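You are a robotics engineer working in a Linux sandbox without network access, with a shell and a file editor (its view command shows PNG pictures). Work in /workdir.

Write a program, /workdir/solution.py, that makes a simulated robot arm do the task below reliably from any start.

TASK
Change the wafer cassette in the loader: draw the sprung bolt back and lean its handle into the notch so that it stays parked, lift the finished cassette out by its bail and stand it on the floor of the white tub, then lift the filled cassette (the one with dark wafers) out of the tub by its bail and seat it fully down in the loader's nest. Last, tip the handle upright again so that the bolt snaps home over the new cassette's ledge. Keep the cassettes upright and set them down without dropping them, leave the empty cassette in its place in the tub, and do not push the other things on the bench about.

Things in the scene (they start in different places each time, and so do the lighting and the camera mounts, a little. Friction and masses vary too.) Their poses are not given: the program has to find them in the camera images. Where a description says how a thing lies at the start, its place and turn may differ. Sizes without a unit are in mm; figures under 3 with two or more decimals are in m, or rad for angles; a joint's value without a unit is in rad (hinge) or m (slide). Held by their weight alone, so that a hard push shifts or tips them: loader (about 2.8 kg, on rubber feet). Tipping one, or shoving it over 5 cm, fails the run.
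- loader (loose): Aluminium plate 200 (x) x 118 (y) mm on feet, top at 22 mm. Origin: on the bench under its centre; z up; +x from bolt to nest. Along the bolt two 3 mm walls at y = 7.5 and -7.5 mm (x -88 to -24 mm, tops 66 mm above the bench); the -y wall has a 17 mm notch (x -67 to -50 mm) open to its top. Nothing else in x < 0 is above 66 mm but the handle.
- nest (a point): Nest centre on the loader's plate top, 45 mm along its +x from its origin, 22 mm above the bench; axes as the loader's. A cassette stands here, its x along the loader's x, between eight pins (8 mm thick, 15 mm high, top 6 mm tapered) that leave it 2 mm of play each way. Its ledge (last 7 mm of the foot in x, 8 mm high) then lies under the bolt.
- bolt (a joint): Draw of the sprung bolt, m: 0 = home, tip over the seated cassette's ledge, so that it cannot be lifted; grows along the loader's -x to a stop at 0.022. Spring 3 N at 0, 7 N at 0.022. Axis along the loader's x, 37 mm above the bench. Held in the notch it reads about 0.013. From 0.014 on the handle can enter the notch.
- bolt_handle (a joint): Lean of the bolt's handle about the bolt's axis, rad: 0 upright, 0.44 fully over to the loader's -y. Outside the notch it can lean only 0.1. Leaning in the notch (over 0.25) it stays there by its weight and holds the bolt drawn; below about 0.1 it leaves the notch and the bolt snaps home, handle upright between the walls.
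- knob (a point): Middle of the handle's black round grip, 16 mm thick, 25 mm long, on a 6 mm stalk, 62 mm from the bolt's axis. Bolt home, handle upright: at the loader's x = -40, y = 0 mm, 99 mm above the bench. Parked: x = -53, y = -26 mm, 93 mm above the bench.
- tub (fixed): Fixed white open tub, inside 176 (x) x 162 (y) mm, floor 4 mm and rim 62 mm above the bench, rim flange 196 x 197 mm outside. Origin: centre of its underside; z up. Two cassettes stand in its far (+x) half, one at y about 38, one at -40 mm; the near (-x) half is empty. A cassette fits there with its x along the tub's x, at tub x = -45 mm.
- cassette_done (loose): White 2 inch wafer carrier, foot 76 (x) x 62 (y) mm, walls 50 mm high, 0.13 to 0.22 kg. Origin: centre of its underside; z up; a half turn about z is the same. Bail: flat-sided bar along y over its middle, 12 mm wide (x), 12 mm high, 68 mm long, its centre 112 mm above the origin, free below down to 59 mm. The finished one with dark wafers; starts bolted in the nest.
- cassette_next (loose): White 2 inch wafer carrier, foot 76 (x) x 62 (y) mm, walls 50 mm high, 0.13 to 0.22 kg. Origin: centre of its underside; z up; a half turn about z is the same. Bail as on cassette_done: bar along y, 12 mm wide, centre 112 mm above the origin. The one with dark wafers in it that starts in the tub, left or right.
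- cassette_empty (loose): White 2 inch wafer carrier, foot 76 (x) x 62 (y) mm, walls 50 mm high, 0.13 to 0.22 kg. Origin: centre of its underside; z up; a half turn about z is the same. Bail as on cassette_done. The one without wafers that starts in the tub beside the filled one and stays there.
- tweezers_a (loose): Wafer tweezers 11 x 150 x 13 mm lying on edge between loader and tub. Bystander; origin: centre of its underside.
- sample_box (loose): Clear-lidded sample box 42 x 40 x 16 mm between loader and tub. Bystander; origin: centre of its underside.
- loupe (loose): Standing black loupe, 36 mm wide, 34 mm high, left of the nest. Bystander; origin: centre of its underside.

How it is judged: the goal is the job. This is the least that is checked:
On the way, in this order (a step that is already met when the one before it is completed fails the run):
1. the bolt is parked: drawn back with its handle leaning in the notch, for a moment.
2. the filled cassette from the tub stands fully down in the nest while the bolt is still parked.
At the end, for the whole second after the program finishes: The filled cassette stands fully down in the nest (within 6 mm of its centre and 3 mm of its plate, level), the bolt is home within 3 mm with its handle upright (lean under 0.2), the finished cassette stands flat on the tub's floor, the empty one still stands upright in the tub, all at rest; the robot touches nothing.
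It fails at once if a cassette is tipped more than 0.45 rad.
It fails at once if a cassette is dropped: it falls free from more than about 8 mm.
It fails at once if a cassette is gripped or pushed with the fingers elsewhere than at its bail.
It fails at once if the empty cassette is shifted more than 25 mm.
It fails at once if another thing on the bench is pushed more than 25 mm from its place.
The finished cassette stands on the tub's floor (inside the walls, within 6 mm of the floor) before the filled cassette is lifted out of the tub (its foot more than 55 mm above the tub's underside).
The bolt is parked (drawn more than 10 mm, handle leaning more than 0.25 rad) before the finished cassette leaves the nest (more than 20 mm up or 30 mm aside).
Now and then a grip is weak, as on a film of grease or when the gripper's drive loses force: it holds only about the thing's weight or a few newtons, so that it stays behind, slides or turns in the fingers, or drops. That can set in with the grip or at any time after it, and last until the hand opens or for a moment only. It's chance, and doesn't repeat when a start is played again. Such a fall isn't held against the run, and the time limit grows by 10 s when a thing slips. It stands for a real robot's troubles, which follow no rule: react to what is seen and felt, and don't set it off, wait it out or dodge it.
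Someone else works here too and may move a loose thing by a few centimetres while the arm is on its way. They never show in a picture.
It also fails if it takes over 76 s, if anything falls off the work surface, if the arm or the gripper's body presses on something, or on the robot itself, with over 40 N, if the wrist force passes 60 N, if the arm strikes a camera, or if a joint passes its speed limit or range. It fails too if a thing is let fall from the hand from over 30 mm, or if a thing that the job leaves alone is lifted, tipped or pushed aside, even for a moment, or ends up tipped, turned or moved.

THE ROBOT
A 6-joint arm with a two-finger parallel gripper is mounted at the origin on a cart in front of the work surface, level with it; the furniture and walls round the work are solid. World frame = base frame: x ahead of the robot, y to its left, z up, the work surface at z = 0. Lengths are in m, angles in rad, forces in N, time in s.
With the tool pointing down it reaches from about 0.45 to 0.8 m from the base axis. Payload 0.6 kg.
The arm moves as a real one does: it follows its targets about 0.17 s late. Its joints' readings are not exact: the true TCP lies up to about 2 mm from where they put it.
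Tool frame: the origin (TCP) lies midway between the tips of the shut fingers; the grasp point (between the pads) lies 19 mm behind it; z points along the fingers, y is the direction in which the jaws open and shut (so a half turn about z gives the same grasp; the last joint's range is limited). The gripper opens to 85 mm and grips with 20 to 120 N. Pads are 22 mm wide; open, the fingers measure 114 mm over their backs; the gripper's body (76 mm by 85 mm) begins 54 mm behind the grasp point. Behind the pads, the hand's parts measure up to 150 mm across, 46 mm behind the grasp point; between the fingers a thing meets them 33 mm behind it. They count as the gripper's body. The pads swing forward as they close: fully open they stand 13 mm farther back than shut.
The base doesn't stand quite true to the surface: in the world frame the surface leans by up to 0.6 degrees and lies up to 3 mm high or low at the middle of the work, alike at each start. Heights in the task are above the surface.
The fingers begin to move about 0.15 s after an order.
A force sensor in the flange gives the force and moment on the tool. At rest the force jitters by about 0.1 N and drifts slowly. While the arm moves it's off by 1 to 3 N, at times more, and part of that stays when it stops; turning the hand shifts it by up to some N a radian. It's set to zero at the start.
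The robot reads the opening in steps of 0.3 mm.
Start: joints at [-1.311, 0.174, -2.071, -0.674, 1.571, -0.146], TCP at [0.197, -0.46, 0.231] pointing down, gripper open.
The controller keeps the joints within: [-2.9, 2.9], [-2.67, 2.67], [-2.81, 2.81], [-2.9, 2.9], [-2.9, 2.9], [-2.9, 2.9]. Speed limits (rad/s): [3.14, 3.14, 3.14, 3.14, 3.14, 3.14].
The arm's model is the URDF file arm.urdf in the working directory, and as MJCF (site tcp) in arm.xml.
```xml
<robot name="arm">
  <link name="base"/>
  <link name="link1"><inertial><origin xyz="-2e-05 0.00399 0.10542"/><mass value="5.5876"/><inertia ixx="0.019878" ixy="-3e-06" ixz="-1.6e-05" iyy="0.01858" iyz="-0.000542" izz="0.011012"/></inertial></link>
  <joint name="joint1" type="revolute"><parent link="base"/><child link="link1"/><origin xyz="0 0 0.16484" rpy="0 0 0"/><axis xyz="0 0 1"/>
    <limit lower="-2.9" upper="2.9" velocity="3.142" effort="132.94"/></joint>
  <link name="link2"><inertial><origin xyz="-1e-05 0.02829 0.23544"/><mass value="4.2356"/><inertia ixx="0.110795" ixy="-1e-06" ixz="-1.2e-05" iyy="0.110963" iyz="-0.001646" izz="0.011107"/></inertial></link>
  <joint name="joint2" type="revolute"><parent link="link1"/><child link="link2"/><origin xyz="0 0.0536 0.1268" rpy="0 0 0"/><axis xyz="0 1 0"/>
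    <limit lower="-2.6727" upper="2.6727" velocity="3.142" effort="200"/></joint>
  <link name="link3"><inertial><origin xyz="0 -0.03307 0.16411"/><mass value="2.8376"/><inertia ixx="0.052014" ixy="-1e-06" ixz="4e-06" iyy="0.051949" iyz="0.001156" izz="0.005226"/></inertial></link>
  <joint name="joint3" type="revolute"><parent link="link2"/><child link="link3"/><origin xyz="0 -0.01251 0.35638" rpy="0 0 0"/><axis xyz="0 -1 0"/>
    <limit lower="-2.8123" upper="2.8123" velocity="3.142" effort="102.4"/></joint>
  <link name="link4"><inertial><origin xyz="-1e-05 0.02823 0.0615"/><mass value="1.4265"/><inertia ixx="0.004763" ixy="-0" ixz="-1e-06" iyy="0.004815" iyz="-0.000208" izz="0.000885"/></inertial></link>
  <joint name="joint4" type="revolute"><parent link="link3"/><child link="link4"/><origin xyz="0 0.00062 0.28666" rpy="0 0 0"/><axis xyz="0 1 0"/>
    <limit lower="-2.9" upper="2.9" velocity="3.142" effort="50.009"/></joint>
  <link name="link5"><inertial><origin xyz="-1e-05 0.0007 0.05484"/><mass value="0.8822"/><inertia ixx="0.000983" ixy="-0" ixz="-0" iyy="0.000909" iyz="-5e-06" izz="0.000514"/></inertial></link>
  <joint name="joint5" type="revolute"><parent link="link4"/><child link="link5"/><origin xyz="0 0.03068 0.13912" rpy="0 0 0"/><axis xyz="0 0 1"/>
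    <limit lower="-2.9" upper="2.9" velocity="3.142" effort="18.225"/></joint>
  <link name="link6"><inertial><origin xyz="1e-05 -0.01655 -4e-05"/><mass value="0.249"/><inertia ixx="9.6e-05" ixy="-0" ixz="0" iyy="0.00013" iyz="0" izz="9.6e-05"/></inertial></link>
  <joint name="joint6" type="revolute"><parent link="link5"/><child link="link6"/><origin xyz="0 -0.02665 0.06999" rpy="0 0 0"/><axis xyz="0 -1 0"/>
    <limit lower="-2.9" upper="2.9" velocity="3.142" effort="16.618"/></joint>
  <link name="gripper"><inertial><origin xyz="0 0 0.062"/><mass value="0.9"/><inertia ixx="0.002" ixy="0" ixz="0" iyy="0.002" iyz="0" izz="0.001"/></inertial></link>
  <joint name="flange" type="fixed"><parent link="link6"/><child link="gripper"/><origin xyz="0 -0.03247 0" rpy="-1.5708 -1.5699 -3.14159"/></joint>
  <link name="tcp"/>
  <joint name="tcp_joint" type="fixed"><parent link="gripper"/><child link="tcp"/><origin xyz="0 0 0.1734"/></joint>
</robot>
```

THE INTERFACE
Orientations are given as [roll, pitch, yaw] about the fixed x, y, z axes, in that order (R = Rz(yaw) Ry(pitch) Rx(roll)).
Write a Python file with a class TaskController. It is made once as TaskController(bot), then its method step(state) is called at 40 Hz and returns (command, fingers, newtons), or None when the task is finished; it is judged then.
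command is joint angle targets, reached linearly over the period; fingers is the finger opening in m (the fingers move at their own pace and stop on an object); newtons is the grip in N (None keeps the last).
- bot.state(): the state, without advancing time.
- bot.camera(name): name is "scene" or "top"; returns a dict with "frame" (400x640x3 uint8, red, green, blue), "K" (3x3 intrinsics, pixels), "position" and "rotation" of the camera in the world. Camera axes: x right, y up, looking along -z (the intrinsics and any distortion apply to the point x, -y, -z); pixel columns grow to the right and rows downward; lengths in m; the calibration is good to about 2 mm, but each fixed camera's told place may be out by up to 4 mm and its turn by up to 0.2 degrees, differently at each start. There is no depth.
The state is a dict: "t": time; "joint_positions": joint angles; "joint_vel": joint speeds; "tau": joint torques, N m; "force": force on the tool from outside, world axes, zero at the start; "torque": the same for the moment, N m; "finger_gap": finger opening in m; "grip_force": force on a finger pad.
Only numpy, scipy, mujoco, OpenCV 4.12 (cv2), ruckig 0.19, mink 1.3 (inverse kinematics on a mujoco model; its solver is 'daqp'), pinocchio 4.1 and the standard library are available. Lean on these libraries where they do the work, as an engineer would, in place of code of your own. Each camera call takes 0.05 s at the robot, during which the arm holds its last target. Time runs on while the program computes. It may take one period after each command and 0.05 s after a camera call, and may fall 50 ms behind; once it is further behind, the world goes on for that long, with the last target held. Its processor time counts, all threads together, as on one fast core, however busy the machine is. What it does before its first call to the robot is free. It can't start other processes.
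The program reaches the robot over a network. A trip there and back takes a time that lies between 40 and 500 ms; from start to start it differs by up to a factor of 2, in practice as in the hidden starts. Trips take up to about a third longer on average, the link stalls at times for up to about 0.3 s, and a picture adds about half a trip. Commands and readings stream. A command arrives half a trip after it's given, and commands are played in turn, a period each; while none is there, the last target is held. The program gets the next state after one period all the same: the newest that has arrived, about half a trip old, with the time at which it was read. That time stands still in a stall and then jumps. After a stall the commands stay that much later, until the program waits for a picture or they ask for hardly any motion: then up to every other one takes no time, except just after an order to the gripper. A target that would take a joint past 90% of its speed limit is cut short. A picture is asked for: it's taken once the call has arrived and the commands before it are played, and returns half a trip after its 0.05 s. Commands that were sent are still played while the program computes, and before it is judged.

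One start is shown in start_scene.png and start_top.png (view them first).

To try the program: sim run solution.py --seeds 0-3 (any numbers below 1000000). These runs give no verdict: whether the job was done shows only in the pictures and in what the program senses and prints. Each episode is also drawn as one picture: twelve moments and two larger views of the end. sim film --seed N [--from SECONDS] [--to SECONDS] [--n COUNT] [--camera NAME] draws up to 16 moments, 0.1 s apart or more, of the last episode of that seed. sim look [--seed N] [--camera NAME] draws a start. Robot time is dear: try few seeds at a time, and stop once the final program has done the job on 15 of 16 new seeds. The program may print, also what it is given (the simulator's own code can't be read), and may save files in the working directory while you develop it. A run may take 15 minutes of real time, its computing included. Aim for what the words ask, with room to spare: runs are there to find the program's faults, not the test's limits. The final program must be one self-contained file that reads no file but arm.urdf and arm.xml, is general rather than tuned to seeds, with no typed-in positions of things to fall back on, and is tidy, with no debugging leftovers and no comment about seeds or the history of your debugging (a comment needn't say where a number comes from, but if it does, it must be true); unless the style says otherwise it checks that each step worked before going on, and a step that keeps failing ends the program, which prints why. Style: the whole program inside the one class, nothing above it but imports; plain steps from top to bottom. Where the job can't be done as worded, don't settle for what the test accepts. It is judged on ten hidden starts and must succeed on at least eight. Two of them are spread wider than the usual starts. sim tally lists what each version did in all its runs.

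```bash
cd /workdir; ls -la; cat arm.xml; sim --help; nproc; python -V
```

View /workdir/start_scene.png

View /workdir/start_top.png

```text
total 764
drwxr-xr-x  3 agent agent   4096 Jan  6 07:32 .
drwxr-xr-x 23 root  root    4096 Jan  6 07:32 ..
-rw-r--r--  1 agent agent   3061 Jan  1  1970 arm.urdf
-rw-r--r--  1 agent agent   2100 Jan  1  1970 arm.xml
drwxr-xr-x  2 agent agent   4096 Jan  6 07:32 pics
-rw-r--r--  1 agent agent 456827 Jan  1  1970 start_scene.png
-rw-r--r--  1 agent agent 300382 Jan  1  1970 start_top.png
<mujoco model="arm">
  <compiler angle="radian" eulerseq="XYZ"/>
  <worldbody>
    <body name="link1" pos="0 0 0.16484" euler="0 0 0">
      <joint name="joint1" axis="0 0 1" range="-2.9 2.9" armature="1.93"/>
      <inertial pos="-2e-05 0.00399 0.10542" mass="5.5876" fullinertia="0.019878 0.01858 0.011012 -3e-06 -1.6e-05 -0.000542"/>
      <body name="link2" pos="0 0.0536 0.1268" euler="0 0 0">
        <joint name="joint2" axis="0 1 0" range="-2.6727 2.6727" armature="3.21"/>
        <inertial pos="-1e-05 0.02829 0.23544" mass="4.2356" fullinertia="0.110795 0.110963 0.011107 -1e-06 -1.2e-05 -0.001646"/>
        <body name="link3" pos="0 -0.01251 0.35638" euler="0 0 0">
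          <joint name="joint3" axis="0 -1 0" range="-2.8123 2.8123" armature="1.12"/>
          <inertial pos="0 -0.03307 0.16411" mass="2.8376" fullinertia="0.052014 0.051949 0.005226 -1e-06 4e-06 0.001156"/>
          <body name="link4" pos="0 0.00062 0.28666" euler="0 0 0">
            <joint name="joint4" axis="0 1 0" range="-2.9 2.9" armature="0.336"/>
            <inertial pos="-1e-05 0.02823 0.0615" mass="1.4265" fullinertia="0.004763 0.004815 0.000885 -0 -1e-06 -0.000208"/>
            <body name="link5" pos="0 0.03068 0.13912" euler="0 0 0">
              <joint name="joint5" axis="0 0 1" range="-2.9 2.9" armature="0.106"/>
              <inertial pos="-1e-05 0.0007 0.05484" mass="0.8822" fullinertia="0.000983 0.000909 0.000514 -0 -0 -5e-06"/>
              <body name="link6" pos="0 -0.02665 0.06999" euler="0 0 0">
                <joint name="joint6" axis="0 -1 0" range="-2.9 2.9" armature="0.0956"/>
                <inertial pos="1e-05 -0.01655 -4e-05" mass="0.249" fullinertia="9.6e-05 0.00013 9.6e-05 -0 0 0"/>
                <body name="gripper" pos="0 -0.03247 0" euler="-1.5708 -1.5699 -3.14159">
                  <inertial pos="0 0 0.062" mass="0.9" diaginertia="0.002 0.002 0.001"/>
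                  <site name="tcp" pos="0 0 0.1734"/>
                </body>
              </body>
            </body>
          </body>
        </body>
      </body>
    </body>
  </worldbody>
</mujoco>usage: sim [-h] {run,look,film,tally} ...

positional arguments:
  {run,look,film,tally}

options:
  -h, --help            show this help message and exit
4
Python 3.13.15
```

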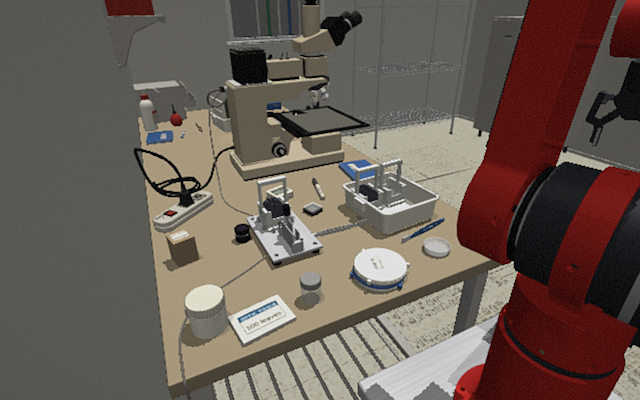

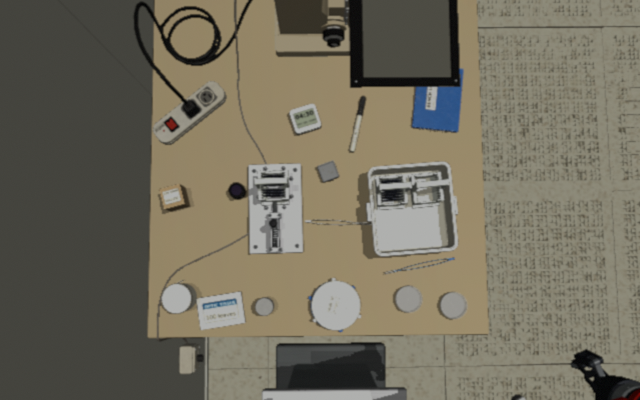

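```bash
cd /workdir; sim run -h; sim look -h; sim film -h; sim tally; ls pics; python -c "
import cv2
a=cv2.imread('start_top.png');print(a.shape)
cv2.imwrite('/tmp/a.png',cv2.resize(a[140:280,215:475],None,fx=6,fy=6,interpolation=cv2.INTER_CUBIC))
a=cv2.imread('start_scene.png')
cv2.imwrite('/tmp/b.png',cv2.resize(a[140:280,215:475],None,fx=6,fy=6,interpolation=cv2.INTER_CUBIC))
"; pip list 2>/dev/null
```

View /tmp/a.png

View /tmp/b.png

```text
usage: sim run [-h] [--seeds SEEDS] [--film] program

positional arguments:
  program

options:
  -h, --help     show this help message and exit
  --seeds SEEDS
  --film
usage: sim look [-h] [--seed SEED] [--camera CAMERA]

options:
  -h, --help       show this help message and exit
  --seed SEED
  --camera CAMERA
usage: sim film [-h] [--seed SEED] [--from START] [--to STOP] [--n N]
                [--camera CAMERA]

options:
  -h, --help       show this help message and exit
  --seed SEED
  --from START
  --to STOP
  --n N
  --camera CAMERA
no runs yet
(400, 640, 3)
```

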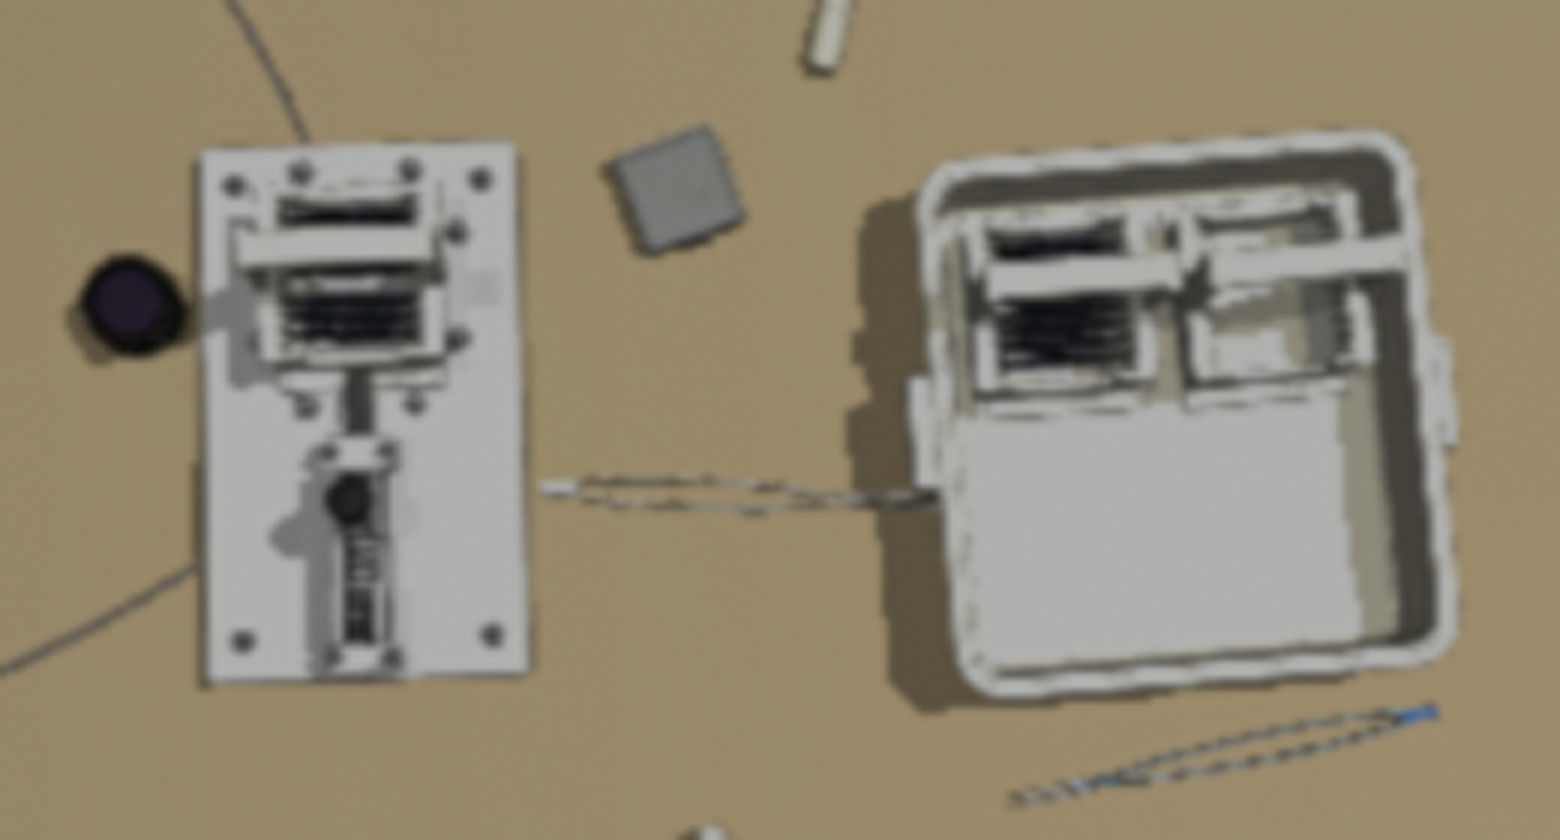

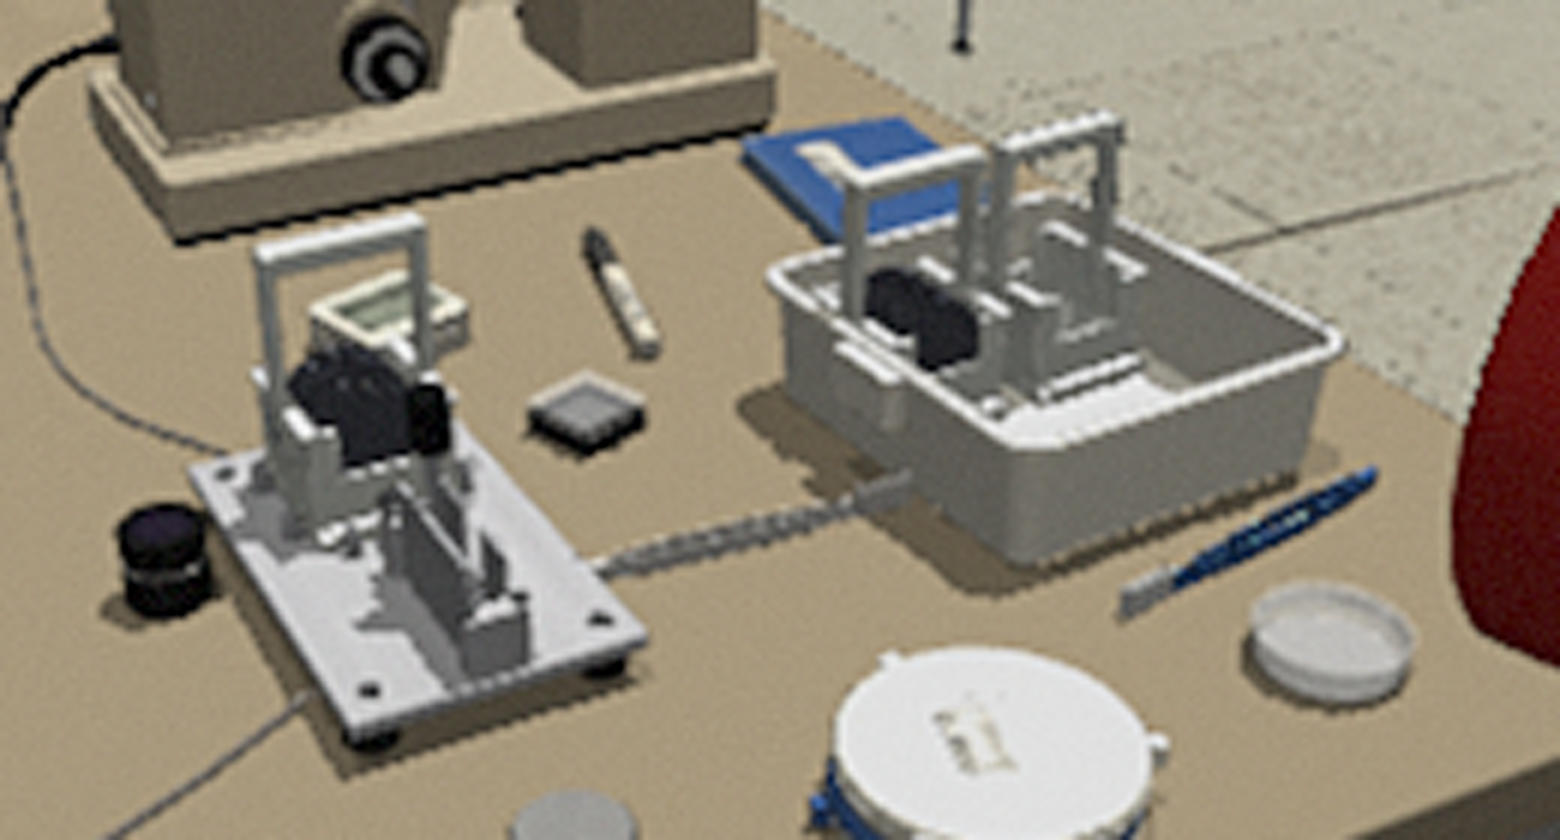

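```bash
cd /workdir; mkdir -p data; cat > probe.py <<'E'
import numpy as np, pickle, time, os
class TaskController:
    def __init__(s,bot):
        s.bot=bot; s.n=0; s.d={}
        st=bot.state(); print(st)
        for i in range(2):
          for c in ('top','scene'):
            s.d[c,i]=bot.camera(c); print(c,bot.state()['t'])
        for c in ('top','scene'): print({k:v for k,v in s.d[c,0].items() if k!='frame'})
        pickle.dump(s.d,open('data/p%d.pkl'%len(os.listdir('data')),'wb'))
        s.q=st['joint_positions'];s.ts=[]
    def step(s,st):
        s.n+=1; s.ts.append(round(st['t'],3))
        if s.n>10: print(s.ts); return None
        return s.q,0.085,None
E
time sim run probe.py --seeds 0-3; ls data pics; sim look --seed 5; sim look --seed 5 --camera top
```

```text
seed 0: ran (2.23 s)
  peaks (forces smoothed over 0.04 s; joint_speed as a share of its limit): {'wrist_N': 0.63, 'joint_speed': 0.01}
  printed:
    {'t': 0.0, 'joint_positions': array([-1.31133403,  0.17959619, -2.07991515, -0.6685257 ,  1.57080086,
           -0.14621238]), 'joint_vel': array([ 0.00160094, -0.00448368,  0.00536609, -0.00576456, -0.00114318,
            0.00029186]), 'tau': array([ 1.13297442e-01, -2.22490219e+01,  1.57825888e+01, -4.81043884e+00,
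           -6.10002875e-03,  2.03377691e-02]), 'force': array([0., 0., 0.]), 'torque': array([-4.67192297e-05, -6.57354488e-04,  3.97640566e-04]), 'grip_force': 0.0, 'finger_gap': 0.085544}
    top 0.1083
    scene 0.25
    top 0.4417
    scene 0.5833
    {'K': array([[619.1728865 ,   0.        , 325.26225978],
           [  0.        , 619.1728865 , 203.5836783 ],
           [  0.        ,   0.        ,   1.        ]]), 'position': array([0.42444794, 0.0399381 , 1.39134386]), 'rotation': array([ 0.10540479, -0.01195591, -1.5667189 ])}
    {'K': array([[356.25740563,   0.        , 321.01890438],
           [  0.        , 356.25740563, 196.97578902],
           [  0.        ,   0.        ,   1.        ]]), 'position': array([-0.11990653,  0.32632617,  0.47725507]), 'rotation': array([ 1.0758274 ,  0.01687471, -2.05216847])}
    [0.583, 0.608, 0.625, 0.658, 0.675, 0.708, 0.717, 0.717, 0.775, 0.8, 0.833]
seed 1: ran (2.45 s)
  peaks (forces smoothed over 0.04 s; joint_speed as a share of its limit): {'wrist_N': 0.62, 'joint_speed': 0.01}
  printed:
    {'t': 0.0, 'joint_positions': array([-1.31132826,  0.17960147, -2.0799232 , -0.66853144,  1.57080249,
           -0.14619712]), 'joint_vel': array([ 0.00055407, -0.00374571,  0.00558937, -0.00519751,  0.00176993,
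            0.00161276]), 'tau': array([  0.12432741, -22.31572006,  15.80776303,  -4.8028852 ,
             0.05010621,   0.04735816]), 'force': array([0., 0., 0.]), 'torque': array([0.00761911, 0.00507912, 0.00287097]), 'grip_force': 0.0, 'finger_gap': 0.085544}
    top 0.15
    scene 0.3667
    top 0.5917
    scene 0.7833
    {'K': array([[619.1728865 ,   0.        , 325.26225978],
           [  0.        , 619.1728865 , 203.5836783 ],
           [  0.        ,   0.        ,   1.        ]]), 'position': array([0.42670122, 0.02846419, 1.38856539]), 'rotation': array([ 0.08097918, -0.01633033, -1.59014988])}
    {'K': array([[356.25740563,   0.        , 321.01890438],
           [  0.        , 356.25740563, 196.97578902],
           [  0.        ,   0.        ,   1.        ]]), 'position': array([-0.10460621,  0.34417182,  0.48168042]), 'rotation': array([ 1.07561759, -0.00399151, -2.01143571])}
    [0.783, 0.808, 0.842, 0.867, 0.892, 0.917, 0.942, 0.958, 0.983, 1.008, 1.033]
seed 2: ran (2.33 s)
  peaks (forces smoothed over 0.04 s; joint_speed as a share of its limit): {'wrist_N': 0.63, 'joint_speed': 0.01}
  printed:
    {'t': 0.0, 'joint_positions': array([-1.31132049,  0.17960167, -2.07991948, -0.66852624,  1.57079621,
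           -0.14619249]), 'joint_vel': array([ 0.00036529, -0.00469089,  0.00784479, -0.0045883 ,  0.0010364 ,
           -0.00082129]), 'tau': array([ 1.13480165e-01, -2.23605553e+01,  1.57806011e+01, -4.81145282e+00,
           -1.48474220e-03, -3.66465269e-02]), 'force': array([0., 0., 0.]), 'torque': array([-0.00011696,  0.00110689,  0.0008347 ]), 'grip_force': 0.0, 'finger_gap': 0.085544}
    top 0.225
    scene 0.375
    top 0.5333
    scene 0.7
    {'K': array([[619.1728865 ,   0.        , 325.26225978],
           [  0.        , 619.1728865 , 203.5836783 ],
           [  0.        ,   0.        ,   1.        ]]), 'position': array([0.41118697, 0.02216246, 1.41524504]), 'rotation': array([ 0.10140873, -0.00467657, -1.59981378])}
    {'K': array([[356.25740563,   0.        , 321.01890438],
           [  0.        , 356.25740563, 196.97578902],
           [  0.        ,   0.        ,   1.        ]]), 'position': array([-0.12394364,  0.32452048,  0.48784377]), 'rotation': array([ 1.06805623, -0.01041269, -2.02504297])}
    [0.7, 0.725, 0.75, 0.775, 0.8, 0.825, 0.85, 0.875, 0.9, 0.925, 0.95]
seed 3: ran (2.39 s)
  peaks (forces smoothed over 0.04 s; joint_speed as a share of its limit): {'wrist_N': 0.61, 'joint_speed': 0.01}
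  printed:
    {'t': 0.0, 'joint_positions': array([-1.31132609,  0.17960063, -2.07992525, -0.66852689,  1.57081026,
           -0.14620016]), 'joint_vel': array([ 0.00011598, -0.00325619,  0.00704778, -0.00428695, -0.00017996,
           -0.00046578]), 'tau': array([ 7.09089919e-02, -2.24358829e+01,  1.57691422e+01, -4.75438882e+00,
            2.25172642e-02, -7.30186073e-03]), 'force': array([0., 0., 0.]), 'torque': array([-0.0059981 ,  0.00093947,  0.00457251]), 'grip_force': 0.0, 'finger_gap': 0.085544}
    top 0.1417
    scene 0.3417
    top 0.5583
    scene 0.7333
    {'K': array([[619.1728865 ,   0.        , 325.26225978],
           [  0.        , 619.1728865 , 203.5836783 ],
           [  0.        ,   0.        ,   1.        ]]), 'position': array([0.42667573, 0.02156537, 1.41060871]), 'rotation': array([ 0.08840724, -0.00517396, -1.58335328])}
    {'K': array([[356.25740563,   0.        , 321.01890438],
           [  0.        , 356.25740563, 196.97578902],
           [  0.        ,   0.        ,   1.        ]]), 'position': array([-0.11504645,  0.33578558,  0.49186161]), 'rotation': array([ 1.07349836, -0.030237  , -1.9970676 ])}
    [0.733, 0.75, 0.792, 0.817, 0.842, 0.858, 0.883, 0.9, 0.925, 0.967, 0.983]
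seed 0 drawn, picture: /workdir/pics/film_4_0.png
seed 1 drawn, picture: /workdir/pics/film_4_1.png
seed 2 drawn, picture: /workdir/pics/film_4_2.png
seed 3 drawn, picture: /workdir/pics/film_4_3.png
4 run
data:
p0.pkl
p1.pkl
p2.pkl
p3.pkl

pics:
film_4_0.png
film_4_1.png
film_4_2.png
film_4_3.png
picture: /workdir/pics/look_1.png
picture: /workdir/pics/look_2.png

real	0m21.016s
user	0m0.030s
sys	0m0.000s
```

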